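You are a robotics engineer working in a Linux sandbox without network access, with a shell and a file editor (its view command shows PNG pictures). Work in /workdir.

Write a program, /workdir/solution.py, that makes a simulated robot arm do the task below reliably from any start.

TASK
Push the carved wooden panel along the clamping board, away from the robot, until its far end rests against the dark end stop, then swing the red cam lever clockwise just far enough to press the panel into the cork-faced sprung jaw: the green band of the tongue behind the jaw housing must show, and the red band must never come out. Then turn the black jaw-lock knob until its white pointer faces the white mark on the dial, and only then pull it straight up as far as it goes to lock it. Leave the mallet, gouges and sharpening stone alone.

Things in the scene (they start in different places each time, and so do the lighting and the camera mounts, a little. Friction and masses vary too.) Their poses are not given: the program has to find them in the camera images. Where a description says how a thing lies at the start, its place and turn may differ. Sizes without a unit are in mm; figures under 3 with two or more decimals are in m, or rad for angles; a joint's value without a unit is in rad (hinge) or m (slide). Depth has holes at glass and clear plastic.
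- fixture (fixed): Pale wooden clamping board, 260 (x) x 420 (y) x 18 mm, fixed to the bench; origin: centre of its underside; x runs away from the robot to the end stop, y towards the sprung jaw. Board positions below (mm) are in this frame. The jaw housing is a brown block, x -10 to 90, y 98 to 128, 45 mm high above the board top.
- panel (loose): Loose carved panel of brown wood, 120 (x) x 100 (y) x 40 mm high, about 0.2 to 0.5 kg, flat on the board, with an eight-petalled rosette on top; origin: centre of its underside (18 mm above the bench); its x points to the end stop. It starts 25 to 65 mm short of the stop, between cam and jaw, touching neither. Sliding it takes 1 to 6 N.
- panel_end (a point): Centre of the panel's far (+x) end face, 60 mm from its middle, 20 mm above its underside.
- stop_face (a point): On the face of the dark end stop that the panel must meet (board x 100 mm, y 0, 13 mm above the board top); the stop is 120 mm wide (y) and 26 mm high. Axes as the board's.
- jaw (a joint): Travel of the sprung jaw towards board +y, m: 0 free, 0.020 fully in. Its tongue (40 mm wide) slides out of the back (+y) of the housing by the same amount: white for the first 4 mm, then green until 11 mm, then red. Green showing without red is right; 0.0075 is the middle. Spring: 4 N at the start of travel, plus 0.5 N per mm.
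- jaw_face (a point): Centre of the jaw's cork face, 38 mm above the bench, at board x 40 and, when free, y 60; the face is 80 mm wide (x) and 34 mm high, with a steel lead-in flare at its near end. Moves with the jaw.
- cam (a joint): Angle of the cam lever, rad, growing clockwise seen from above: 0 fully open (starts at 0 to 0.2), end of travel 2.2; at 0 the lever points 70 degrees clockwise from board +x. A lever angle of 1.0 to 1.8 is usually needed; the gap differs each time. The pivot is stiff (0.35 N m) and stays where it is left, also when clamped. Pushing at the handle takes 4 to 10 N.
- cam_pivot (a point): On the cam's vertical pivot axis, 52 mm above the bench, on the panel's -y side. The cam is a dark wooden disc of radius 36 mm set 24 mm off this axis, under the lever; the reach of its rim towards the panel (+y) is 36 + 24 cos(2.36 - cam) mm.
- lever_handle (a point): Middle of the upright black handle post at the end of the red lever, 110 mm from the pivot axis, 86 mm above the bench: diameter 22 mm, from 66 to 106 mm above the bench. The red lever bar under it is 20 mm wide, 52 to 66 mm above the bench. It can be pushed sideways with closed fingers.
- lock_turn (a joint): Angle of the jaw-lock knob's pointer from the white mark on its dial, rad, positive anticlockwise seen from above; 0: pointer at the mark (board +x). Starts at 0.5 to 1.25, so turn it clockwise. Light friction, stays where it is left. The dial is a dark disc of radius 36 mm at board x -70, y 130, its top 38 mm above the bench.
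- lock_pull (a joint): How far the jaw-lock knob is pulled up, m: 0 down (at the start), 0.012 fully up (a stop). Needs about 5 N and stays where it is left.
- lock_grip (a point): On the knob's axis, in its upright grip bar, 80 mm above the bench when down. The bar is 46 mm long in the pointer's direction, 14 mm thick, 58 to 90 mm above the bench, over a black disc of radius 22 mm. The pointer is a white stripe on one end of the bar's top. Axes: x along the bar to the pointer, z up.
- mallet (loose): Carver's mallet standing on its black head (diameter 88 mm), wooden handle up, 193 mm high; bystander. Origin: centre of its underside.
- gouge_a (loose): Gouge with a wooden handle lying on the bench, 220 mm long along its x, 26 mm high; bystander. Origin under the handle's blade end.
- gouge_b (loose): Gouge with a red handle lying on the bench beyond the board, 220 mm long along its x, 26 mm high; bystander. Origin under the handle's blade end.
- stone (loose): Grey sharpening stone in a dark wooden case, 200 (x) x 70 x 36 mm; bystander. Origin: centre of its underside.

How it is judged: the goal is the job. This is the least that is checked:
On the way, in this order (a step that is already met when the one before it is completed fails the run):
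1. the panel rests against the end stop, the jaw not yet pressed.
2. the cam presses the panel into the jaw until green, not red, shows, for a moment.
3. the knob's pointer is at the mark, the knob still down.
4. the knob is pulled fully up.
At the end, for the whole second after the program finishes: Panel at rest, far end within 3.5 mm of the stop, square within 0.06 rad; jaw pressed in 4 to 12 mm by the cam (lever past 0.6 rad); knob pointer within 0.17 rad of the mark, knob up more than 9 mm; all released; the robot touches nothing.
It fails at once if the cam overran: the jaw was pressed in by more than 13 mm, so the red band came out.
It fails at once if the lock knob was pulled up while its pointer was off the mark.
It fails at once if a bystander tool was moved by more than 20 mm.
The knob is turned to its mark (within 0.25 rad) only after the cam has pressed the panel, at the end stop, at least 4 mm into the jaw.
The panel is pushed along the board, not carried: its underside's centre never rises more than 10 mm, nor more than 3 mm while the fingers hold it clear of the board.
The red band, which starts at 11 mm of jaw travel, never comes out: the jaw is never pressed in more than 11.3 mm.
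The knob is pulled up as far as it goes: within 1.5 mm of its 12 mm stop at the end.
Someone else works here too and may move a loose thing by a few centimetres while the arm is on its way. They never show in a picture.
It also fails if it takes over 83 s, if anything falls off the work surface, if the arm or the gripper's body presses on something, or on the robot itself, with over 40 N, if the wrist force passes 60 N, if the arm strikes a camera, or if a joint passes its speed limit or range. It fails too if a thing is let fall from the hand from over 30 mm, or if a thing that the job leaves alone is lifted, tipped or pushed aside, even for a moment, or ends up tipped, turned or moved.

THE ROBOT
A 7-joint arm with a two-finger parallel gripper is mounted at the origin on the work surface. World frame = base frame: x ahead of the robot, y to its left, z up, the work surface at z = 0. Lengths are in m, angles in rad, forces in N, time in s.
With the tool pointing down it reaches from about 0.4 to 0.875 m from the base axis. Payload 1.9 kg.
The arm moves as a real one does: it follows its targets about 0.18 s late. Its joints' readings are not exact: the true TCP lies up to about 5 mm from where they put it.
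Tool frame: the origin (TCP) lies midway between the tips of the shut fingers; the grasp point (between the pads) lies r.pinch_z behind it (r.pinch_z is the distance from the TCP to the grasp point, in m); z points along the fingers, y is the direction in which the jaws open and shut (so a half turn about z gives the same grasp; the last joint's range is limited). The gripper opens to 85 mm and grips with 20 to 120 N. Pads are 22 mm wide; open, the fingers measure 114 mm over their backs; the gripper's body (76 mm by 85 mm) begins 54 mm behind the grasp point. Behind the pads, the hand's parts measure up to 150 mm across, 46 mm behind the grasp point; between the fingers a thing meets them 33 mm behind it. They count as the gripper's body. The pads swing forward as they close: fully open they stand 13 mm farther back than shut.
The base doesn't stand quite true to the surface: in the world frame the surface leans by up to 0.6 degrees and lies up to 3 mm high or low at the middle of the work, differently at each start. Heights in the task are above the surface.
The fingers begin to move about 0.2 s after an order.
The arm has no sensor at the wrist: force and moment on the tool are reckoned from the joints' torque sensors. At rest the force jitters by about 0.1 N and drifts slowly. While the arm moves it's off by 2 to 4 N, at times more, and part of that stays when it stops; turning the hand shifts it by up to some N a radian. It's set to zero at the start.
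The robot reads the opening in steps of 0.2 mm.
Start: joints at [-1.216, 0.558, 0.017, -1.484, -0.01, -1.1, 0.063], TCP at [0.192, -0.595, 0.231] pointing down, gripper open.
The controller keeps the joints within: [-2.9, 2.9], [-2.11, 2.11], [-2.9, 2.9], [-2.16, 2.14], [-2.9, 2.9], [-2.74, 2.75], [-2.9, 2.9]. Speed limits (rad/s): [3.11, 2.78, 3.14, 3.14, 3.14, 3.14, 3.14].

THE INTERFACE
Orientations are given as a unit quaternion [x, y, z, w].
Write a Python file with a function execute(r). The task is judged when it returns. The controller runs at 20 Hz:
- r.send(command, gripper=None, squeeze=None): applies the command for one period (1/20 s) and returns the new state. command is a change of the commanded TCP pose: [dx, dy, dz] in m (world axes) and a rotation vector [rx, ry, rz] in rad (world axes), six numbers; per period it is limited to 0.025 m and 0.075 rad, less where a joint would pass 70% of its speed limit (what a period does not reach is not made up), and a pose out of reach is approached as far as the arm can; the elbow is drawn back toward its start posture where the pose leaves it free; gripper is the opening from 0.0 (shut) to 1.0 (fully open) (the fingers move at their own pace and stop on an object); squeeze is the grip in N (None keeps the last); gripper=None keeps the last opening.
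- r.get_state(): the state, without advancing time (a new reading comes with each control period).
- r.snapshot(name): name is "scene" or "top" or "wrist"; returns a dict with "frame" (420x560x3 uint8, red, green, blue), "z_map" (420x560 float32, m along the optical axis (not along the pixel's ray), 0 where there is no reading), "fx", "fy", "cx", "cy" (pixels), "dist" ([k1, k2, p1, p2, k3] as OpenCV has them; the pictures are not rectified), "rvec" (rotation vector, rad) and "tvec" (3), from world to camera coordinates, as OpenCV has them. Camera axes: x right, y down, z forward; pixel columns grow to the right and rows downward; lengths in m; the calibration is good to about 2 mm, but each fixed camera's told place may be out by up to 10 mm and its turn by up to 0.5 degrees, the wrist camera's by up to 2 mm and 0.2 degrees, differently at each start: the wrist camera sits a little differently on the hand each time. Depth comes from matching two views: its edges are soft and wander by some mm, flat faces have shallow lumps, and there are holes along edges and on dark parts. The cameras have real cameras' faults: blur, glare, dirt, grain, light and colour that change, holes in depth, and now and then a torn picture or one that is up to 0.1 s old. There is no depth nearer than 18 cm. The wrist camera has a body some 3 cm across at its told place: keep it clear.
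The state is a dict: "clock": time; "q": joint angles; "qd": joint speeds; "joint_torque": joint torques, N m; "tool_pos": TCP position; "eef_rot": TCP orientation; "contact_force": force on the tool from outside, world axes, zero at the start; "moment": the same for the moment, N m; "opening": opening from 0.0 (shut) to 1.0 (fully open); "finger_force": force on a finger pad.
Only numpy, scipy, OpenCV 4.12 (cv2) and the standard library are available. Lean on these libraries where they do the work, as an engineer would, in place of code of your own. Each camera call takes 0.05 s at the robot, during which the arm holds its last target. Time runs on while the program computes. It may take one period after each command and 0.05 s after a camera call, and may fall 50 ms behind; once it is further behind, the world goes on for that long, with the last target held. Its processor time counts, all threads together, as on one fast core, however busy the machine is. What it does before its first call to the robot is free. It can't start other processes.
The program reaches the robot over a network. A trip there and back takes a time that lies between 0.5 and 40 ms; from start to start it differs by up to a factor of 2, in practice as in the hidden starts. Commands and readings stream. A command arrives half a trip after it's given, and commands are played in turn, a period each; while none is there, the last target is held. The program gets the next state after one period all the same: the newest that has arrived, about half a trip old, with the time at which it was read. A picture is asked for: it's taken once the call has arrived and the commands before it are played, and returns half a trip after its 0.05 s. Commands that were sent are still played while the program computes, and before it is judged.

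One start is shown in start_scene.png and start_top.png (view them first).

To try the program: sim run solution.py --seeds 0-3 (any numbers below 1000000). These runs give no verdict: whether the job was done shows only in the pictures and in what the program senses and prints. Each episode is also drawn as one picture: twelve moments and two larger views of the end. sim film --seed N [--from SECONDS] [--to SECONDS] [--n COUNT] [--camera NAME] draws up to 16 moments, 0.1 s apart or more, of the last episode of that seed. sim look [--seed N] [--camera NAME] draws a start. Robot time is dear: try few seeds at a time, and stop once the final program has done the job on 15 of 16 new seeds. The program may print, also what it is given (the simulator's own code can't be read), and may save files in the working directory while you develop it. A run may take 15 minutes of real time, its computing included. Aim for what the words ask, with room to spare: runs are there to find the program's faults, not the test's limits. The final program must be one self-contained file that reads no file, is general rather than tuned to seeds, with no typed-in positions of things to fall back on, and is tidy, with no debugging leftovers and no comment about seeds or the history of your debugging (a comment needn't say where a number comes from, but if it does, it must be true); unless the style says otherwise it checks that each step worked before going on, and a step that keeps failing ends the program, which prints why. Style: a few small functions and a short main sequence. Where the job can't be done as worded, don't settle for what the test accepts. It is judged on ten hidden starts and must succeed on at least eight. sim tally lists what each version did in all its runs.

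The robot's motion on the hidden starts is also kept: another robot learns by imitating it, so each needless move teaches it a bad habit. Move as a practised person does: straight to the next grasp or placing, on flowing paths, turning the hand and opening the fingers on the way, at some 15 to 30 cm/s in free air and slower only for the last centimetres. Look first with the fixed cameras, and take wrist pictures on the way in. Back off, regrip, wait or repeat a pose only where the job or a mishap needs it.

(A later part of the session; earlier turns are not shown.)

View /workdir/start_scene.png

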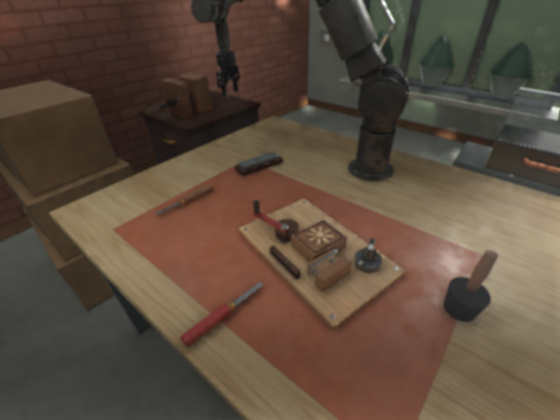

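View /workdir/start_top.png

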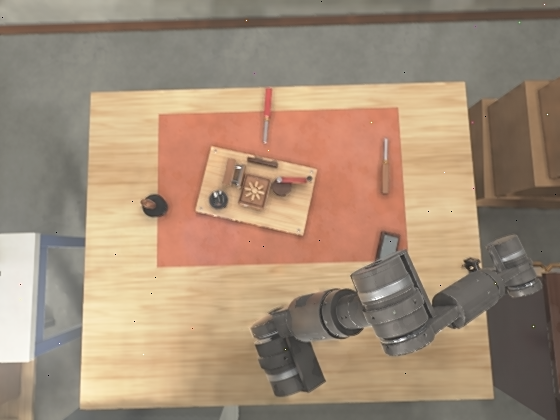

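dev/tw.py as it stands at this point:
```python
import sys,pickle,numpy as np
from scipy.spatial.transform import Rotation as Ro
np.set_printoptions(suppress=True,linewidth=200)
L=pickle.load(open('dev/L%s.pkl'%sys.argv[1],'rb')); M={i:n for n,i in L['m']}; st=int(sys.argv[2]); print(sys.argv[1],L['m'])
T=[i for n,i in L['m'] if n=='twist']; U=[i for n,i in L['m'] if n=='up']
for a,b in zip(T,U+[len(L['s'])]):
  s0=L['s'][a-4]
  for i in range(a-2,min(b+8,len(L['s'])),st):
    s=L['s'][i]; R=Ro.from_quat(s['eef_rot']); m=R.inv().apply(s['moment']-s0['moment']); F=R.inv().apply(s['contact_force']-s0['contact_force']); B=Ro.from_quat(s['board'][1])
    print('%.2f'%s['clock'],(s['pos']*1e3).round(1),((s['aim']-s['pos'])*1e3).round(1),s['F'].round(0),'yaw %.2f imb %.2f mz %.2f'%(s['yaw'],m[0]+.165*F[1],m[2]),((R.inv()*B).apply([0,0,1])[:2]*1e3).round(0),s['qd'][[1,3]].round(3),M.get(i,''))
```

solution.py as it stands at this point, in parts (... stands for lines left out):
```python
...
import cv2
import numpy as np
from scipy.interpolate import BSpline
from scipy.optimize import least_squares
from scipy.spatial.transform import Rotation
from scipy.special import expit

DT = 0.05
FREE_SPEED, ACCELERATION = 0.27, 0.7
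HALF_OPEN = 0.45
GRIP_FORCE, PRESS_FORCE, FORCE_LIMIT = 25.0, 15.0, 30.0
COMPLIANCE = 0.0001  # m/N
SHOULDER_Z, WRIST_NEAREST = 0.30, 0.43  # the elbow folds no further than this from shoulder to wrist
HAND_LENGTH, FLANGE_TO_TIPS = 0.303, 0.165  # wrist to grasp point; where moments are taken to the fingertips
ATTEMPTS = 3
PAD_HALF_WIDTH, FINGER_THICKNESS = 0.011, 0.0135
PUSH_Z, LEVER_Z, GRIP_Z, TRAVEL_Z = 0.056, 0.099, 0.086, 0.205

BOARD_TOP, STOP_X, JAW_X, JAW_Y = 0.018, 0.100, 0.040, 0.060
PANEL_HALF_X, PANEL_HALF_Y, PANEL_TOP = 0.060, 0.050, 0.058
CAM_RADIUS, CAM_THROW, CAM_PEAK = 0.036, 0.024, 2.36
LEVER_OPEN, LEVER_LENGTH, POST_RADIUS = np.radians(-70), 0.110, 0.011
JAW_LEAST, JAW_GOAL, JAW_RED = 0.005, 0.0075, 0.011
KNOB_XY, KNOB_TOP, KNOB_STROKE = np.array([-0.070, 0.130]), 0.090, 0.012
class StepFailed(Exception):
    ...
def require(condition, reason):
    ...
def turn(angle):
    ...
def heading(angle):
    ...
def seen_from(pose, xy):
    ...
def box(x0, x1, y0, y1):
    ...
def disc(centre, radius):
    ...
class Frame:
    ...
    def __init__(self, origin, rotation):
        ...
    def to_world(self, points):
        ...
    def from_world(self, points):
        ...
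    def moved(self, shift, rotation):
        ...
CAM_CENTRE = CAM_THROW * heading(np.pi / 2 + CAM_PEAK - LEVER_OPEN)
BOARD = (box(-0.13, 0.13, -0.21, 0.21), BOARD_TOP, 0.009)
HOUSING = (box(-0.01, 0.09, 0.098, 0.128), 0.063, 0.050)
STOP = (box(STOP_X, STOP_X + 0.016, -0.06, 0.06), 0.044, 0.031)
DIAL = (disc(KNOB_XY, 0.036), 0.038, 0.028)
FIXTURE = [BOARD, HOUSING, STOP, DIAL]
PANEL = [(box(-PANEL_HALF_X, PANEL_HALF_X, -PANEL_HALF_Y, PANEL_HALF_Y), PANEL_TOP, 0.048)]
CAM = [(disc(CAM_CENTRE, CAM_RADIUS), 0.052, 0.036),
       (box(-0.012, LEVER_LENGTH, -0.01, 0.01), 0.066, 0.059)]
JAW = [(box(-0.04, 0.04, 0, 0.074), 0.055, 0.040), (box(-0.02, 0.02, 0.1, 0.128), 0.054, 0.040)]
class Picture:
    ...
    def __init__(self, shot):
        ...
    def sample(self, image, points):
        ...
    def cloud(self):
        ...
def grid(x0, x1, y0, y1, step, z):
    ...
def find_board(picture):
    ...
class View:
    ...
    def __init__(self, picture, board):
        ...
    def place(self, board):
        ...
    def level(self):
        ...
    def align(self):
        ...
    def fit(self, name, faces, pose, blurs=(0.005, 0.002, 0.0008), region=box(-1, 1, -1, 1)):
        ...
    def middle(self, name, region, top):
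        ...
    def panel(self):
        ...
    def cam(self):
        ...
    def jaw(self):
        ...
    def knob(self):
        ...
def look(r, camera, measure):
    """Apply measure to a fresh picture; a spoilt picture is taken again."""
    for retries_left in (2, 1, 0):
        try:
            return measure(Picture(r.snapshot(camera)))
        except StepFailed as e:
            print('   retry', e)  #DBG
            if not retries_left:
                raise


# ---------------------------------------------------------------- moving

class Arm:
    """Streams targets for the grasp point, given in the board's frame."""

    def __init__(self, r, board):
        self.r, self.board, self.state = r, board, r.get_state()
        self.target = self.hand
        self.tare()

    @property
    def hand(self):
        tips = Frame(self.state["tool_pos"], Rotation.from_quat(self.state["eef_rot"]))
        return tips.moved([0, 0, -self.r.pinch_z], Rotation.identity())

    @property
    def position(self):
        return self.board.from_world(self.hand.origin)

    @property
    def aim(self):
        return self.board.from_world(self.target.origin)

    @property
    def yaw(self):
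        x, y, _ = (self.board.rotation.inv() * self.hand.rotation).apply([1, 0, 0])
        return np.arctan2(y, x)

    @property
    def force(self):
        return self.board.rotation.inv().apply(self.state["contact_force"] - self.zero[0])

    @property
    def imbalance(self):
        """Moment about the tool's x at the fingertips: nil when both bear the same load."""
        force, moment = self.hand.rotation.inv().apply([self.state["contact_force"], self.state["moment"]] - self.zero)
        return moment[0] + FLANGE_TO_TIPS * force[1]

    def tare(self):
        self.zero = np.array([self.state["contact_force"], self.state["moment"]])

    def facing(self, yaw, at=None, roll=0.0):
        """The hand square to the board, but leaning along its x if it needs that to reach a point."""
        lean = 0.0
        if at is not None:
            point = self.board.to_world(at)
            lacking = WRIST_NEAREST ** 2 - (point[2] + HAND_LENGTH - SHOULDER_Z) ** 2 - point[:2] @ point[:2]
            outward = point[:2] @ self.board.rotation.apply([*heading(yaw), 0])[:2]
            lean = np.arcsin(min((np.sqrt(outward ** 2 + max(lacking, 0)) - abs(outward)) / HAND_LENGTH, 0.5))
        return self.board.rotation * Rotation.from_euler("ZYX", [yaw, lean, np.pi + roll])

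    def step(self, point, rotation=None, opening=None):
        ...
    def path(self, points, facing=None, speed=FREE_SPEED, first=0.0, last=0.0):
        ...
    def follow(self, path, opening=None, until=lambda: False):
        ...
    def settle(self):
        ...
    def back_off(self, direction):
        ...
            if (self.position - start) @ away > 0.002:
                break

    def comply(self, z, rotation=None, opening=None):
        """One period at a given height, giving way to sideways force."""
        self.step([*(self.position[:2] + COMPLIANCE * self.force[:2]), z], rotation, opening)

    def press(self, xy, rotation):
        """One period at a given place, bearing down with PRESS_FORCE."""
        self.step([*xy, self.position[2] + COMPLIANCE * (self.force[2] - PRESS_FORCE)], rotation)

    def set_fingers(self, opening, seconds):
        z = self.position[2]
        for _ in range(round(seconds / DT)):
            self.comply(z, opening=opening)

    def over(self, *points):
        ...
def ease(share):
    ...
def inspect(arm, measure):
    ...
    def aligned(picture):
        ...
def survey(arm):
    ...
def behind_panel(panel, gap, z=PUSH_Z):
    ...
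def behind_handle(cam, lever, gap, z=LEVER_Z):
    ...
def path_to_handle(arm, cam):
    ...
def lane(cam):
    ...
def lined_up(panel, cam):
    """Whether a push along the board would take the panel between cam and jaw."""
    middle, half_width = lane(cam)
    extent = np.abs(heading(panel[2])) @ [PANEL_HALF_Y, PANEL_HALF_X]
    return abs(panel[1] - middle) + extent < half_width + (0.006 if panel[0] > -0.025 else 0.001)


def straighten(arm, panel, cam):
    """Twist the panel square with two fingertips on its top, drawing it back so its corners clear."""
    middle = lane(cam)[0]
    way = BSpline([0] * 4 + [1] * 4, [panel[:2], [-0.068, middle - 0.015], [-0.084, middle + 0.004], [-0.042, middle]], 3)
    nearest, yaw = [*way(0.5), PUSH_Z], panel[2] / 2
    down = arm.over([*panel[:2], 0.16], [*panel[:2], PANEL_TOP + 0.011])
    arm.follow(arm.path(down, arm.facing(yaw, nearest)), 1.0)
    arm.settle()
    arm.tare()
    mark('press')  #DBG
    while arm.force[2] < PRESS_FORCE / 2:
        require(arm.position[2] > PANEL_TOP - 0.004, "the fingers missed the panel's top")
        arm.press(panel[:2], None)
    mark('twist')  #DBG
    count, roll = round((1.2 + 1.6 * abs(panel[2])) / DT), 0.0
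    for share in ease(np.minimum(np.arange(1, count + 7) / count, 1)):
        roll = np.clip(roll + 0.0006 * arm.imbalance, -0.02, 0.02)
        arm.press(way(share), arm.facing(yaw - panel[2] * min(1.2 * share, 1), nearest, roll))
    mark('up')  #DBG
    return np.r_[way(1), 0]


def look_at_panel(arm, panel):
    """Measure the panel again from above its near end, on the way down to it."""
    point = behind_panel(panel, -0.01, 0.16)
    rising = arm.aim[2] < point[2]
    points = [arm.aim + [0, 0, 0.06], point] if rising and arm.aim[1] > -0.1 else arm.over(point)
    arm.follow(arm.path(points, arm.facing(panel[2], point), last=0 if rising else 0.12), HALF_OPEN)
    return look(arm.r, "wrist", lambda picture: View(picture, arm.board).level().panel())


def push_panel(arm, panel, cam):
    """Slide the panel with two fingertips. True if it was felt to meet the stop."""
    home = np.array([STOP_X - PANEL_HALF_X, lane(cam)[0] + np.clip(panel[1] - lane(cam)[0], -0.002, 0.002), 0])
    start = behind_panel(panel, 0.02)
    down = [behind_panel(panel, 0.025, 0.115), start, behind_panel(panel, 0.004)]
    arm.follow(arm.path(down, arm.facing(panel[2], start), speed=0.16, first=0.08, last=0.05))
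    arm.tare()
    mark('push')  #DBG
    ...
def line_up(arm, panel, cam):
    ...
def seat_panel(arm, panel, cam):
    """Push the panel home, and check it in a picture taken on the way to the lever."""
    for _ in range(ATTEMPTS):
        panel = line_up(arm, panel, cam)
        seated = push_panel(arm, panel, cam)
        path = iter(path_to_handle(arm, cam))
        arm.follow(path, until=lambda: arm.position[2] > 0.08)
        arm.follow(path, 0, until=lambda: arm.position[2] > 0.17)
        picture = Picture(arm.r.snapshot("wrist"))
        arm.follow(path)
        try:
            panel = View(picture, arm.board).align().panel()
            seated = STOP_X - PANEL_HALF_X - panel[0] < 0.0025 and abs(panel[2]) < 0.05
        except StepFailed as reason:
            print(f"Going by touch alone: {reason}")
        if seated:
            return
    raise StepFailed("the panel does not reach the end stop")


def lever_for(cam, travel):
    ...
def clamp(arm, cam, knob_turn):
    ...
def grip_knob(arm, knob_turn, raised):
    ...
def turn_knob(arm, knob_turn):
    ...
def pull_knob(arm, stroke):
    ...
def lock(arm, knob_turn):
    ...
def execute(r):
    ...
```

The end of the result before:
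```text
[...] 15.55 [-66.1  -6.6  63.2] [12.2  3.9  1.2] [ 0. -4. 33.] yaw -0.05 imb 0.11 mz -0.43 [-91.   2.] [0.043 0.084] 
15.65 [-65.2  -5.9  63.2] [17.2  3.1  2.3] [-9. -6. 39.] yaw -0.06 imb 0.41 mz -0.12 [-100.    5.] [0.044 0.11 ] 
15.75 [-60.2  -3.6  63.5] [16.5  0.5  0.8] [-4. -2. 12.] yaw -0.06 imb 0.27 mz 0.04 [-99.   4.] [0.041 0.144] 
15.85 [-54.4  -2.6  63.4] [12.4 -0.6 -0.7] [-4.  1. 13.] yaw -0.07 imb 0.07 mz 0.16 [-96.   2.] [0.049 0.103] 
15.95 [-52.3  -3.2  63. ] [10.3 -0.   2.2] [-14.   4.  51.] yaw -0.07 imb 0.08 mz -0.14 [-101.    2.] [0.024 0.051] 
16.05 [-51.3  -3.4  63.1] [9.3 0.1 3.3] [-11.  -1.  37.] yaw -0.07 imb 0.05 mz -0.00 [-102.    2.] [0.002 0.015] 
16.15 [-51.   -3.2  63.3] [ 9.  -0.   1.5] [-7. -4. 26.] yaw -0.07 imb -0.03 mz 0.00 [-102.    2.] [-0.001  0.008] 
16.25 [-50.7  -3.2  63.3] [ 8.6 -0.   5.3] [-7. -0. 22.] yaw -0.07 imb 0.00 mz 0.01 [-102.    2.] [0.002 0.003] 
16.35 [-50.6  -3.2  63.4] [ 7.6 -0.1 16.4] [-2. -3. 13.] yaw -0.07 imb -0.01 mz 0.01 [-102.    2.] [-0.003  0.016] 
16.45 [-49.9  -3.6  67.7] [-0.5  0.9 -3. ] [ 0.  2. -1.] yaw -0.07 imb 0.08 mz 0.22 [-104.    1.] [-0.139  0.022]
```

```bash
cd /workdir; python3 - <<'E'
s=open('solution.py').read()
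def rep(a,b):
    global s
    assert a in s,a
    s=s.replace(a,b)
def cut(a,b,new=''):
    global s
    i=s.index(a); j=s.index(b,i); s=s[:i]+new+s[j:]
cut("    @property\n    def imbalance","    def tare")
cut("    def press(self","    def set_fingers")
rep('np.array([self.state["contact_force"], self.state["moment"]])','np.array(self.state["contact_force"])')
rep("self.zero[0])","self.zero)")
rep(", at=None, roll=0.0)",", at=None)"); rep("np.pi + roll]","np.pi]")
rep("HAND_LENGTH, FLANGE_TO_TIPS = 0.303, 0.165  # wrist to grasp point; where moments are taken to the fingertips","HAND_LENGTH = 0.303  # from the wrist to the grasp point")
rep("half_width + (0.006 if panel[0] > -0.025 else 0.001)","half_width + 0.004")
cut("def straighten","def look_at_panel",'''def straighten(arm, panel, cam):
    """With two fingertips on its top, draw the panel back until its corners clear, and twist it square."""
    spot = np.array([-0.062, lane(cam)[0] - 0.002, PANEL_TOP])
    drag = spot[:2] - panel[:2]
    length = np.linalg.norm(drag)
    yaw = panel[2] - np.copysign(max(abs(panel[2]) / 2, 0.5), panel[2])  # the fingers near a diagonal
    xy, z = panel[:2], PANEL_TOP + OPEN_TIPS
    arm.follow(arm.path(arm.over([*xy, 0.16], [*xy, z + 0.004]), arm.facing(yaw, spot)), 1.0)
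    arm.settle()
    arm.tare()
    mark('press')  #DBG
    while arm.force[2] < 5:
        require(z > PANEL_TOP - 0.002, "the fingers missed the panel's top")
        z = arm.aim[2] - 0.006 * DT
        arm.step([*xy, z])
    mark('twist')  #DBG
    print('   touch', round(arm.position[2]*1e3,1), round(z*1e3,1))  #DBG
    z = touch = arm.position[2] - 0.001
    drawn = twisted = 0.0
    for _ in range(round(10 / DT)):
        excess = arm.force[2] - np.clip(arm.force[2], *PRESS_RANGE)
        z = np.clip(z + 0.3 * COMPLIANCE * excess, touch - 0.003, touch + 0.004)
        drawn += 0.012 * DT
        if drawn > length - 0.008 and arm.force[2] > 6:
            twisted += DT / (0.5 + 1.6 * abs(panel[2]))
        arm.step([*(xy + drag * min(drawn / length, 1)), z + COMPLIANCE * excess],
                 arm.facing(yaw - panel[2] * ease(min(twisted, 1)), spot))
        if twisted > 1 and abs(arm.yaw - yaw + panel[2]) < 0.02:
            break
    mark('up')  #DBG
    return np.r_[spot[:2], 0]


''')
rep("GRIP_FORCE, PRESS_FORCE, FORCE_LIMIT = 25.0, 15.0, 30.0","GRIP_FORCE, PRESS_RANGE, FORCE_LIMIT = 25.0, (12.0, 19.0), 30.0")
rep("HALF_OPEN = 0.45\n","HALF_OPEN = 0.45\nOPEN_TIPS = 0.0057  # from the grasp point to the tips of the open fingers\n")
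rep('''    arm.follow(arm.path(points, arm.facing(panel[2], point), last=0 if rising else 0.12), HALF_OPEN)
''','''    path = iter(arm.path(points, arm.facing(panel[2], point), last=0 if rising else 0.12))
    arm.follow(path, until=lambda: arm.position[2] > 0.085)  # the pads swing down as they close
    arm.follow(path, HALF_OPEN)
''')
open('solution.py','w').write(s)
E
cat > dev/runtw.sh <<'E'
cd /workdir; sed 's/^        seated = push_panel(arm, panel, cam)/        raise StepFailed("dev stop")/' solution.py | cat - dev/wrap.txt > dev/w.py; sim run dev/w.py --seeds $1 > dev/o.txt;  grep -v -e printed -e drawn -e "fit board" -e "fit cam" dev/o.txt
E
sh dev/runtw.sh 9,10,12,16
```

```text
seed 9: ran (25.17 s)
  peaks (forces smoothed over 0.04 s; joint_speed as a share of its limit): {'wrist_N': 54.79, 'joint_speed': 0.23}
       fit panel [-38.413 -19.597   1.116] 0.002
       touch 63.5 61.7
       fit panel [-52.144  -7.962   0.87 ] 0.0
       touch 63.5 61.7
       fit panel [-62.608  -5.718   0.4  ] 0.0
       touch 63.6 61.7
       fit panel [-69.398  -0.5     0.102] 0.0
    Stopped: dev stop.
       log 6539
seed 10: ran (27.4 s, 0.06 s of it while the program computed)
  peaks (forces smoothed over 0.04 s; joint_speed as a share of its limit): {'wrist_N': 44.05, 'joint_speed': 0.24}
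       fit panel [-33.206   5.125  -0.932] 0.002
       touch 64.2 62.6
       fit panel [-41.892  -0.751  -0.548] 0.0
       touch 64.3 62.0
       fit panel [-42.739   1.057  -0.429] 0.0
       touch 64.3 62.3
       fit panel [-48.114   0.936  -0.395] 0.0
       touch 64.3 62.3
       fit panel [-50.717   0.597  -0.34 ] 0.0
    Stopped: the panel cannot be turned square to the board.
       log 9392
seed 12: ran (25.55 s, 0.06 s of it while the program computed)
  peaks (forces smoothed over 0.04 s; joint_speed as a share of its limit): {'wrist_N': 50.5, 'joint_speed': 0.29}
       fit panel [-45.196  -9.57    1.234] 0.002
       touch 63.2 62.0
       fit panel [-58.077  -5.314   0.815] 0.0
       touch 63.2 61.4
       fit panel [-65.417  -4.543   0.4  ] 0.0
       touch 63.3 61.4
       fit panel [-64.959  -4.291   0.241] 0.0
    Stopped: dev stop.
       log 9456
seed 16: ran (17.86 s, 0.05 s of it while the program computed)
  peaks (forces smoothed over 0.04 s; joint_speed as a share of its limit): {'wrist_N': 43.32, 'joint_speed': 0.22}
       fit panel [-34.734 -13.423   1.016] 0.001
       touch 63.3 61.4
       fit panel [-62.527  -6.802   0.267] 0.0
       touch 63.5 61.7
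       fit panel [-65.2    -7.046   0.044] 0.0
    Stopped: dev stop.
       log 1411
4 run
```

```bash
cd /workdir; python3 dev/tw.py 9392 3 | head -64; python3 dev/tw.py 6539 3 | head -45
```

```text
9392 [('press', 94), ('twist', 111), ('up', 189), ('press', 228), ('twist', 247), ('up', 298), ('press', 337), ('twist', 355), ('up', 401), ('press', 440), ('twist', 458), ('up', 496)]
5.67 [-34.    4.7  64.4] [ 0.8  0.4 -1.5] [-1.  0.  0.] yaw -0.43 imb 0.19 mz -0.08 [0. 1.] [0.016 0.001] 
5.83 [-34.1   4.6  64.1] [-0.3  0.1 -0.9] [-0.  3. 21.] yaw -0.43 imb -0.63 mz -0.10 [1. 1.] [0.001 0.   ] 
5.97 [-34.1   4.6  64.1] [-2.  -0.4 -1. ] [ 0.  3. 17.] yaw -0.43 imb -0.60 mz -0.05 [2. 0.] [-0.    -0.001] 
6.12 [-34.1   4.6  64.2] [-3.7 -0.9 -1. ] [-0.  4. 16.] yaw -0.43 imb -0.56 mz -0.05 [ 3. -1.] [-0.002 -0.014] 
6.28 [-34.3   4.5  64.1] [-5.2 -1.4  0.7] [ 3.  9. 34.] yaw -0.43 imb -1.46 mz 0.02 [ 5. -2.] [-0.001 -0.009] 
6.42 [-35.3   4.1  64.3] [-5.9 -1.4  1.8] [ 5.  4. 16.] yaw -0.43 imb -0.82 mz -0.07 [ 5. -2.] [-0.016 -0.045] 
6.58 [-39.    2.5  64.2] [-3.9 -0.4  0.4] [ 6.  2. 14.] yaw -0.43 imb -0.62 mz -0.36 [2. 1.] [-0.004 -0.022] 
6.72 [-39.6   2.3  64.2] [-5.1 -0.8  1.3] [ 8.  4. 22.] yaw -0.43 imb -0.91 mz -0.37 [ 4. -0.] [-0.009 -0.019] 
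6.88 [-41.9   1.5  64.2] [-4.5 -0.5  0.9] [ 5.  2. 15.] yaw -0.43 imb -0.59 mz -0.21 [3. 0.] [-0.011 -0.034] 
7.03 [-43.5   0.9  64.2] [-4.6 -0.4  0.9] [ 7.  3. 17.] yaw -0.43 imb -0.70 mz -0.32 [3. 0.] [-0.008 -0.023] 
7.17 [-45.1   0.4  64.2] [-4.7 -0.4  0.9] [ 7.  3. 17.] yaw -0.43 imb -0.65 mz -0.31 [3. 0.] [-0.01  -0.026] 
7.33 [-46.9  -0.2  64.2] [-4.7 -0.4  0.9] [ 6.  3. 19.] yaw -0.43 imb -0.95 mz -0.25 [3. 0.] [-0.008 -0.027] 
7.47 [-48.6  -0.7  64.2] [-4.7 -0.4  0.9] [ 6.  3. 19.] yaw -0.43 imb -1.03 mz -0.16 [3. 0.] [-0.008 -0.027] 
7.62 [-50.3  -1.3  64.2] [-4.7 -0.4  0.9] [ 5.  2. 18.] yaw -0.43 imb -0.45 mz -0.20 [3. 0.] [-0.009 -0.027] 
7.78 [-52.1  -1.7  64.3] [-4.6 -0.5  0.9] [ 7.  2. 18.] yaw -0.42 imb -0.68 mz -0.37 [3. 0.] [-0.016 -0.036] 
7.92 [-54.8  -2.2  64.3] [-3.6 -0.5  0.9] [ 5.  3. 14.] yaw -0.40 imb -0.67 mz -0.20 [3. 1.] [-0.023 -0.053] 
8.07 [-57.7  -2.1  64.3] [-2.4 -1.2  0.9] [ 2.  4. 18.] yaw -0.35 imb -0.57 mz -0.10 [1. 1.] [-0.035 -0.065] 
8.22 [-60.4  -2.2  64.2] [-1.5 -1.6  1.2] [-1.  5. 20.] yaw -0.28 imb -0.61 mz 0.07 [-1.  1.] [-0.039 -0.072] 
8.38 [-62.7  -3.   64.3] [ 0.7 -0.9  1.1] [-2.  4. 18.] yaw -0.19 imb -0.68 mz 0.02 [-3.  2.] [-0.036 -0.068] 
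8.53 [-63.7  -3.8  64.3] [ 1.7 -0.1  1.1] [-2.  0. 19.] yaw -0.10 imb -0.51 mz 0.05 [-4.  2.] [-0.029 -0.046] 
8.68 [-63.9  -4.2  64.3] [1.9 0.4 1.4] [-3. -1. 20.] yaw 0.01 imb -0.63 mz 0.19 [-5.  2.] [-0.027 -0.043] 
8.82 [-64.3  -4.4  64.3] [2.3 0.6 1.2] [-4. -2. 18.] yaw 0.11 imb -0.24 mz -0.01 [-6.  1.] [-0.024 -0.043] 
8.97 [-64.3  -4.5  64.3] [2.3 0.7 1.2] [-3. -2. 20.] yaw 0.21 imb -0.48 mz -0.03 [-6.  0.] [-0.019 -0.032] 
9.12 [-64.2  -4.6  64.4] [2.2 0.8 1.4] [-3. -4. 18.] yaw 0.30 imb -0.08 mz 0.04 [-6. -0.] [-0.014 -0.023] 
9.28 [-64.   -4.5  64.4] [2.  0.7 1.3] [-2. -3. 15.] yaw 0.38 imb -0.10 mz 0.06 [-5. -1.] [-0.008 -0.013] 
9.43 [-64.1  -4.6  64.4] [2.1 0.8 1.3] [-2. -3. 17.] yaw 0.44 imb -0.36 mz 0.05 [-5. -1.] [-0.002 -0.005] 
9.57 [-64.1  -4.7  64.4] [2.1 0.8 1.3] [-1. -4. 16.] yaw 0.47 imb -0.21 mz 0.04 [-5. -2.] [ 0.001 -0.001] 
9.72 [-64.1  -4.7  64.4] [2.  0.9 5.1] [-2. -3. 18.] yaw 0.49 imb -0.44 mz 0.13 [-5. -2.] [ 0.001 -0.001] 
9.88 [-66.3  -4.5  65.6] [ 1.8  0.7 23.3] [ 1. -1. -1.] yaw 0.48 imb 0.53 mz -0.06 [-6. -4.] [-0.067 -0.   ] 
10.03 [-70.4  -5.2  81.7] [-8.3  1.4 39.8] [ 2. -0. -2.] yaw 0.40 imb 0.69 mz -0.18 [-12.  -3.] [-0.315  0.077] 
12.54 [-40.8  -0.9  64.4] [-1.   0.2 -2.1] [-0. -0.  3.] yaw -0.05 imb -0.33 mz 0.31 [ 3. -0.] [0.009 0.   ] 
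12.69 [-40.8  -1.   64.2] [-2.3  0.  -0.9] [-3.  2. 19.] yaw -0.05 imb -1.10 mz 0.42 [ 3. -0.] [-0.001  0.   ] 
12.84 [-40.8  -1.   64.2] [-4.  -0.3 -0.9] [-3.  2. 19.] yaw -0.05 imb -1.10 mz 0.41 [ 3. -0.] [ 0.    -0.001] 
12.99 [-40.7  -1.   64.2] [-5.9 -0.5 -0.7] [-7.  2. 22.] yaw -0.05 imb -1.20 mz 0.64 [ 3. -0.] [ 0.    -0.003] 
13.14 [-40.9  -1.1  64.1] [-7.6 -0.7  2.1] [-2.  8. 29.] yaw -0.05 imb -1.74 mz 0.55 [ 6. -0.] [-0.014 -0.021] 
13.29 [-42.9  -1.2  64.4] [-7.3 -0.8 -1. ] [ 2. -0.  2.] yaw -0.05 imb -0.16 mz 0.18 [ 6. -1.] [-0.014 -0.042] 
13.44 [-43.8  -1.5  64.2] [-8.1 -0.8 -0.2] [ 3.  6. 24.] yaw -0.05 imb -1.21 mz 0.21 [ 8. -1.] [-0.006 -0.02 ] 
13.59 [-44.7  -1.7  64.4] [-9.  -0.8  0. ] [ 5.  0. 13.] yaw -0.05 imb -0.72 mz 0.03 [10. -1.] [-0.017 -0.04 ] 
13.74 [-47.2  -2.1  64.4] [-8.3 -0.8 -0. ] [ 5.  1. 14.] yaw -0.05 imb -0.83 mz 0.12 [ 8. -1.] [-0.012 -0.03 ] 
13.89 [-49.3  -2.4  64.4] [-8.  -0.7 -0.1] [ 6.  0. 15.] yaw -0.03 imb -1.05 mz 0.03 [ 8. -1.] [-0.023 -0.045] 
14.04 [-51.4  -2.2  64.5] [-7.7 -1.2 -0.1] [ 5. -1. 19.] yaw 0.00 imb -1.25 mz 0.14 [ 8. -4.] [-0.037 -0.067] 
14.19 [-54.3  -2.3  64.4] [-6.5 -1.4  0.4] [-0.  1. 23.] yaw 0.07 imb -1.41 mz 0.47 [ 6. -4.] [-0.042 -0.075] 
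14.34 [-57.4  -2.6  64.5] [-4.6 -1.2  0.4] [-3. -0. 20.] yaw 0.15 imb -1.38 mz 0.56 [ 3. -4.] [-0.045 -0.08 ] 
14.49 [-59.3  -3.1  64.5] [-2.7 -0.8  0.3] [-4. -3. 18.] yaw 0.23 imb -0.83 mz 0.46 [ 2. -4.] [-0.032 -0.05 ] 
14.64 [-59.5  -3.3  64.5] [-2.5 -0.5  0.3] [-4. -2. 19.] yaw 0.32 imb -1.40 mz 0.69 [ 2. -4.] [-0.023 -0.036] 
14.79 [-59.4  -3.4  64.5] [-2.6 -0.4  0.3] [-3. -2. 17.] yaw 0.39 imb -1.22 mz 0.59 [ 3. -3.] [-0.018 -0.027] 
14.94 [-59.3  -3.4  64.5] [-2.7 -0.4  0.3] [-4. -3. 17.] yaw 0.45 imb -1.11 mz 0.72 [ 3. -3.] [-0.008 -0.014] 
15.09 [-59.4  -3.4  64.5] [-2.6 -0.4  0.3] [-1. -3. 17.] yaw 0.48 imb -1.03 mz 0.38 [ 3. -3.] [ 0.001 -0.   ] 
15.24 [-59.4  -3.4  64.5] [-2.7 -0.4  4.2] [-1. -3. 16.] yaw 0.49 imb -1.02 mz 0.50 [ 3. -3.] [ 0.001 -0.003] 
15.39 [-60.4  -3.   65.8] [-4.1 -0.8 22.3] [ 2. -1. -3.] yaw 0.48 imb 0.26 mz 0.12 [ 3. -5.] [-0.069  0.   ] 
15.54 [-68.4  -4.9  80.9] [-10.4   1.1  40. ] [ 1. -2. -2.] yaw 0.39 imb 0.13 mz 0.16 [-9. -5.] [-0.299  0.057] 
18.01 [-42.4   0.7  64.5] [-0.3  0.3 -1.9] [ 0.  0. -0.] yaw 0.07 imb 0.01 mz 0.01 [2. 0.] [ 0.011 -0.005] 
18.16 [-42.4   0.7  64.2] [-1.5  0.1 -1. ] [-3.  3. 18.] yaw 0.07 imb -0.82 mz 0.22 [2. 0.] [-0. -0.] 
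18.31 [-42.5   0.6  64.1] [-3.2 -0.3 -0.6] [-0.  7. 31.] yaw 0.07 imb -1.43 mz 0.15 [3. 1.] [-0.003 -0.013] 
18.46 [-42.5   0.5  64.1] [-4.8 -0.6  3.7] [ 4.  9. 35.] yaw 0.07 imb -1.54 mz 0.18 [4. 1.] [-0.012 -0.016] 
18.61 [-45.9  -0.1  64.4] [-3.3 -0.5  0.4] [2. 1. 4.] yaw 0.07 imb -0.24 mz -0.02 [1. 1.] [-0.018 -0.048] 
18.76 [-47.1  -0.3  64.1] [-3.8 -0.7  1.3] [ 4.  6. 31.] yaw 0.07 imb -1.15 mz -0.06 [1. 1.] [-0.005 -0.015] 
18.91 [-48.3  -0.5  64.3] [-4.3 -1.   1.5] [ 3.  1. 12.] yaw 0.07 imb -0.59 mz 0.13 [3. 0.] [-0.021 -0.045] 
19.06 [-51.2  -0.8  64.3] [-3.1 -1.1  1.5] [ 6.  2. 16.] yaw 0.07 imb -0.82 mz -0.18 [0. 0.] [-0.008 -0.024] 
19.21 [-52.3  -1.1  64.3] [-3.8 -1.2  1.5] [ 6.  4. 17.] yaw 0.08 imb -0.99 mz -0.07 [2. 0.] [-0.016 -0.039] 
19.36 [-54.3  -1.8  64.4] [-3.5 -0.9  1.5] [ 6. -0. 21.] yaw 0.10 imb -1.13 mz -0.10 [ 2. -2.] [-0.031 -0.048] 
19.51 [-56.7  -2.1  64.5] [-2.9 -1.1  1.5] [ 2.  1. 20.] yaw 0.14 imb -0.89 mz 0.05 [ 1. -3.] [-0.04  -0.075] 
19.66 [-59.7  -2.7  64.5] [-1.6 -1.   2.1] [ 1.  0. 24.] yaw 0.21 imb -0.96 mz -0.01 [-1. -4.] [-0.045 -0.08 ] 
6539 [('press', 105), ('twist', 125), ('up', 244), ('press', 284), ('twist', 304), ('up', 372), ('press', 410), ('twist', 430), ('up', 454)]
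6.32 [-38.5 -19.9  63.7] [ 0.1  0.3 -1.7] [-1. -1. -1.] yaw 0.56 imb 0.17 mz -0.13 [ 1. -0.] [0.021 0.016] 
6.47 [-38.5 -19.9  63.4] [-0.9  1.1 -1. ] [-5.  2. 20.] yaw 0.56 imb 0.26 mz -0.11 [1. 0.] [0.009 0.012] 
6.62 [-38.5 -19.9  63.5] [-2.3  2.1 -1.5] [ 0. -3.  6.] yaw 0.56 imb 0.32 mz -0.08 [2. 2.] [0.001 0.   ] 
6.77 [-38.9 -19.1  63.5] [-3.4  2.4 -2.7] [ 0. -4. 11.] yaw 0.56 imb 0.54 mz -0.12 [4. 3.] [0.006 0.   ] 
6.92 [-38.9 -19.   63.6] [-4.8  3.3 -1.9] [ 1. -5. 16.] yaw 0.56 imb 0.86 mz -0.16 [5. 5.] [ 0.002 -0.   ] 
7.07 [-39.4 -17.4  63.7] [-5.8  2.9 -2.5] [-0. -2.  7.] yaw 0.56 imb 0.35 mz -0.10 [6. 5.] [0.001 0.   ] 
7.22 [-39.3 -15.9  63.7] [-7.2  2.4 -4.1] [-1. -2.  3.] yaw 0.56 imb 0.32 mz -0.15 [8. 6.] [0.008 0.001] 
7.37 [-39.3 -15.7  63.6] [-8.7  3.3 -2.6] [-0. -5. 24.] yaw 0.56 imb 1.24 mz -0.17 [10.  8.] [0.001 0.   ] 
7.52 [-39.9 -15.2  63.7] [-9.5  3.9 -1.9] [ 5. -6. 26.] yaw 0.56 imb 1.16 mz 0.05 [11.  9.] [-0.001 -0.01 ] 
7.67 [-41.3 -13.9  63.6] [-9.6  3.7 -0.9] [ 6. -6. 28.] yaw 0.56 imb 1.31 mz 0.03 [10.  9.] [-0.   -0.01] 
7.82 [-42.8 -12.8  63.6] [-9.5  3.6  0.3] [ 6. -5. 29.] yaw 0.56 imb 1.25 mz 0.09 [9. 8.] [-0.004 -0.013] 
7.97 [-45.5 -10.9  63.6] [-8.3  2.9 -0.5] [ 4. -3. 15.] yaw 0.56 imb 0.85 mz -0.01 [7. 6.] [-0.008 -0.025] 
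8.12 [-47.2  -9.8  63.6] [-8.   2.8 -0.4] [ 4. -5. 21.] yaw 0.56 imb 1.14 mz -0.12 [6. 5.] [-0.002 -0.012] 
8.27 [-48.1  -9.1  63.6] [-8.5  3.2  0.6] [ 4. -4. 22.] yaw 0.56 imb 0.98 mz -0.05 [7. 6.] [-0.005 -0.017] 
8.42 [-50.7  -7.4  63.6] [-7.4  2.6  0. ] [ 2. -3. 12.] yaw 0.55 imb 0.59 mz -0.08 [6. 4.] [ 0.001 -0.012] 
8.57 [-53.2  -5.7  63.8] [-6.3  2.  -1.6] [-0.  2. -1.] yaw 0.51 imb -0.18 mz 0.09 [5. 3.] [-0.001 -0.015] 
8.72 [-56.4  -4.5  63.6] [-4.5  1.8 -2.8] [ 2. -1.  6.] yaw 0.48 imb 0.36 mz 0.03 [5. 3.] [-0.003 -0.027] 
8.87 [-57.5  -4.   63.7] [-4.5  2.2 -1.7] [ 2. -3. 10.] yaw 0.46 imb 0.60 mz -0.07 [6. 4.] [-0.    -0.007] 
9.02 [-59.7  -2.4  63.6] [-2.3  0.6 -3.7] [ 1. -1.  7.] yaw 0.41 imb 0.28 mz -0.01 [6. 2.] [0.026 0.002] 
9.17 [-61.4  -2.7  63.4] [-0.6  0.8  2.9] [ 6.  1. 49.] yaw 0.37 imb 0.99 mz -0.30 [5. 3.] [ 0.006 -0.004] 
9.32 [-66.2  -2.   64.2] [ 4.2  0.1 -2.1] [-1.  2. -1.] yaw 0.29 imb -0.26 mz 0.04 [-1. -0.] [0.013 0.015] 
9.47 [-66.   -2.2  63.5] [ 4.   0.3 -2.4] [-5.  3. 43.] yaw 0.23 imb -0.28 mz -0.38 [-2.  0.] [0.045 0.06 ] 
9.62 [-64.7  -2.5  63.6] [2.7 0.6 4.3] [ 0.  1. 10.] yaw 0.20 imb -0.23 mz -0.19 [-0.  1.] [0.009 0.029] 
9.77 [-65.3  -2.   65.6] [ 3.3  0.1 -2.5] [-0.  1.  0.] yaw 0.12 imb -0.13 mz -0.08 [-1. -0.] [0.035 0.043] 
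9.92 [-64.7  -2.1  63.6] [ 2.7  0.2 -1.5] [-3.  2. 19.] yaw 0.08 imb -0.81 mz 0.04 [-2.  0.] [0.027 0.031] 
10.07 [-63.4  -2.3  63.7] [1.4 0.4 0.7] [ 3. -1.  6.] yaw 0.05 imb -0.19 mz -0.28 [0. 0.] [0.015 0.037] 
10.22 [-63.7  -2.   64. ] [ 1.7  0.2 -2. ] [-0.  0. -0.] yaw -0.03 imb 0.03 mz -0.19 [ 1. -0.] [0.055 0.044] 
10.37 [-62.6  -2.6  63.5] [0.6 0.7 1.4] [-2.  1. 35.] yaw -0.07 imb -0.38 mz -0.55 [1. 1.] [0.015 0.023] 
10.52 [-63.3  -2.   64. ] [ 1.3  0.1 -2. ] [ 1.  0. -0.] yaw -0.14 imb -0.01 mz -0.15 [ 1. -0.] [0.035 0.037] 
10.67 [-62.9  -2.5  63.4] [ 0.9  0.6 -1.1] [-2.  4. 38.] yaw -0.20 imb -0.83 mz -0.47 [1. 1.] [0.029 0.039] 
10.82 [-62.   -2.6  63.8] [-0.   0.7  0.2] [ 2. -0.  1.] yaw -0.25 imb 0.04 mz -0.23 [3. 1.] [0.02  0.024] 
10.97 [-63.2  -2.3  63.9] [ 1.2  0.4 -2.4] [ 1. -0.  0.] yaw -0.32 imb 0.02 mz -0.21 [1. 1.] [0.053 0.027] 
11.12 [-62.4  -2.7  63.4] [0.4 0.9 2.3] [-2.  2. 35.] yaw -0.34 imb -0.80 mz -0.55 [1. 1.] [0.006 0.012] 
11.27 [-62.9  -2.   64.5] [ 0.9  0.1 -2.3] [-0.  0.  1.] yaw -0.40 imb 0.01 mz -0.25 [ 1. -0.] [0.022 0.028] 
11.42 [-62.5  -2.4  63.5] [ 0.5  0.5 -2.3] [-0.  3. 30.] yaw -0.44 imb -1.09 mz -0.19 [1. 1.] [0.031 0.031] 
11.57 [-61.8  -2.8  63.6] [-0.2  0.9  1.6] [ 3. -3. 11.] yaw -0.46 imb -0.46 mz -0.41 [2. 1.] [0.004 0.017] 
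11.72 [-62.5  -2.1  64.5] [ 0.5  0.2 -2.7] [ 1. -2. -1.] yaw -0.50 imb 0.11 mz -0.29 [1. 0.] [0.025 0.017] 
11.87 [-62.4  -2.3  63.4] [ 0.4  0.4 -0.6] [-4.  5. 43.] yaw -0.52 imb -1.11 mz -0.48 [-0.  1.] [0.006 0.01 ] 
12.02 [-61.7  -2.7  63.7] [-0.3  0.9  0.5] [ 2. -3.  4.] yaw -0.53 imb -0.13 mz -0.36 [2. 1.] [0.003 0.005] 
12.17 [-62.4  -2.1  64. ] [ 0.4  0.3 -2.3] [ 2. -0.  0.] yaw -0.55 imb -0.14 mz -0.19 [0. 1.] [0.    0.002] 
12.32 [-62.5  -2.1  63.5] [ 0.5  0.3 -1.6] [ 6.  2. 21.] yaw -0.56 imb -1.10 mz -0.24 [-0.  1.] [0.002 0.002] 
12.47 [-62.4  -2.2  63.5] [0.2 0.3 6.2] [ 4.  2. 23.] yaw -0.56 imb -1.08 mz -0.25 [0. 1.] [-0.001 -0.   ] 
12.62 [-62.8  -2.8  66.9] [-3.4  0.9 25.1] [ 1. -1. -2.] yaw -0.53 imb -0.08 mz -0.24 [-0.  3.] [-0.157  0.   ] 
15.33 [-52.1  -8.5  63.8] [ 0.   0.5 -1.8] [-1.  1.  1.] yaw 0.37 imb -0.10 mz 0.01 [1. 1.] [ 0.011 -0.003] 
Exception ignored on flushing sys.stdout:
BrokenPipeError: [Errno 32] Broken pipe
Exception ignored on flushing sys.stdout:
BrokenPipeError: [Errno 32] Broken pipe
```

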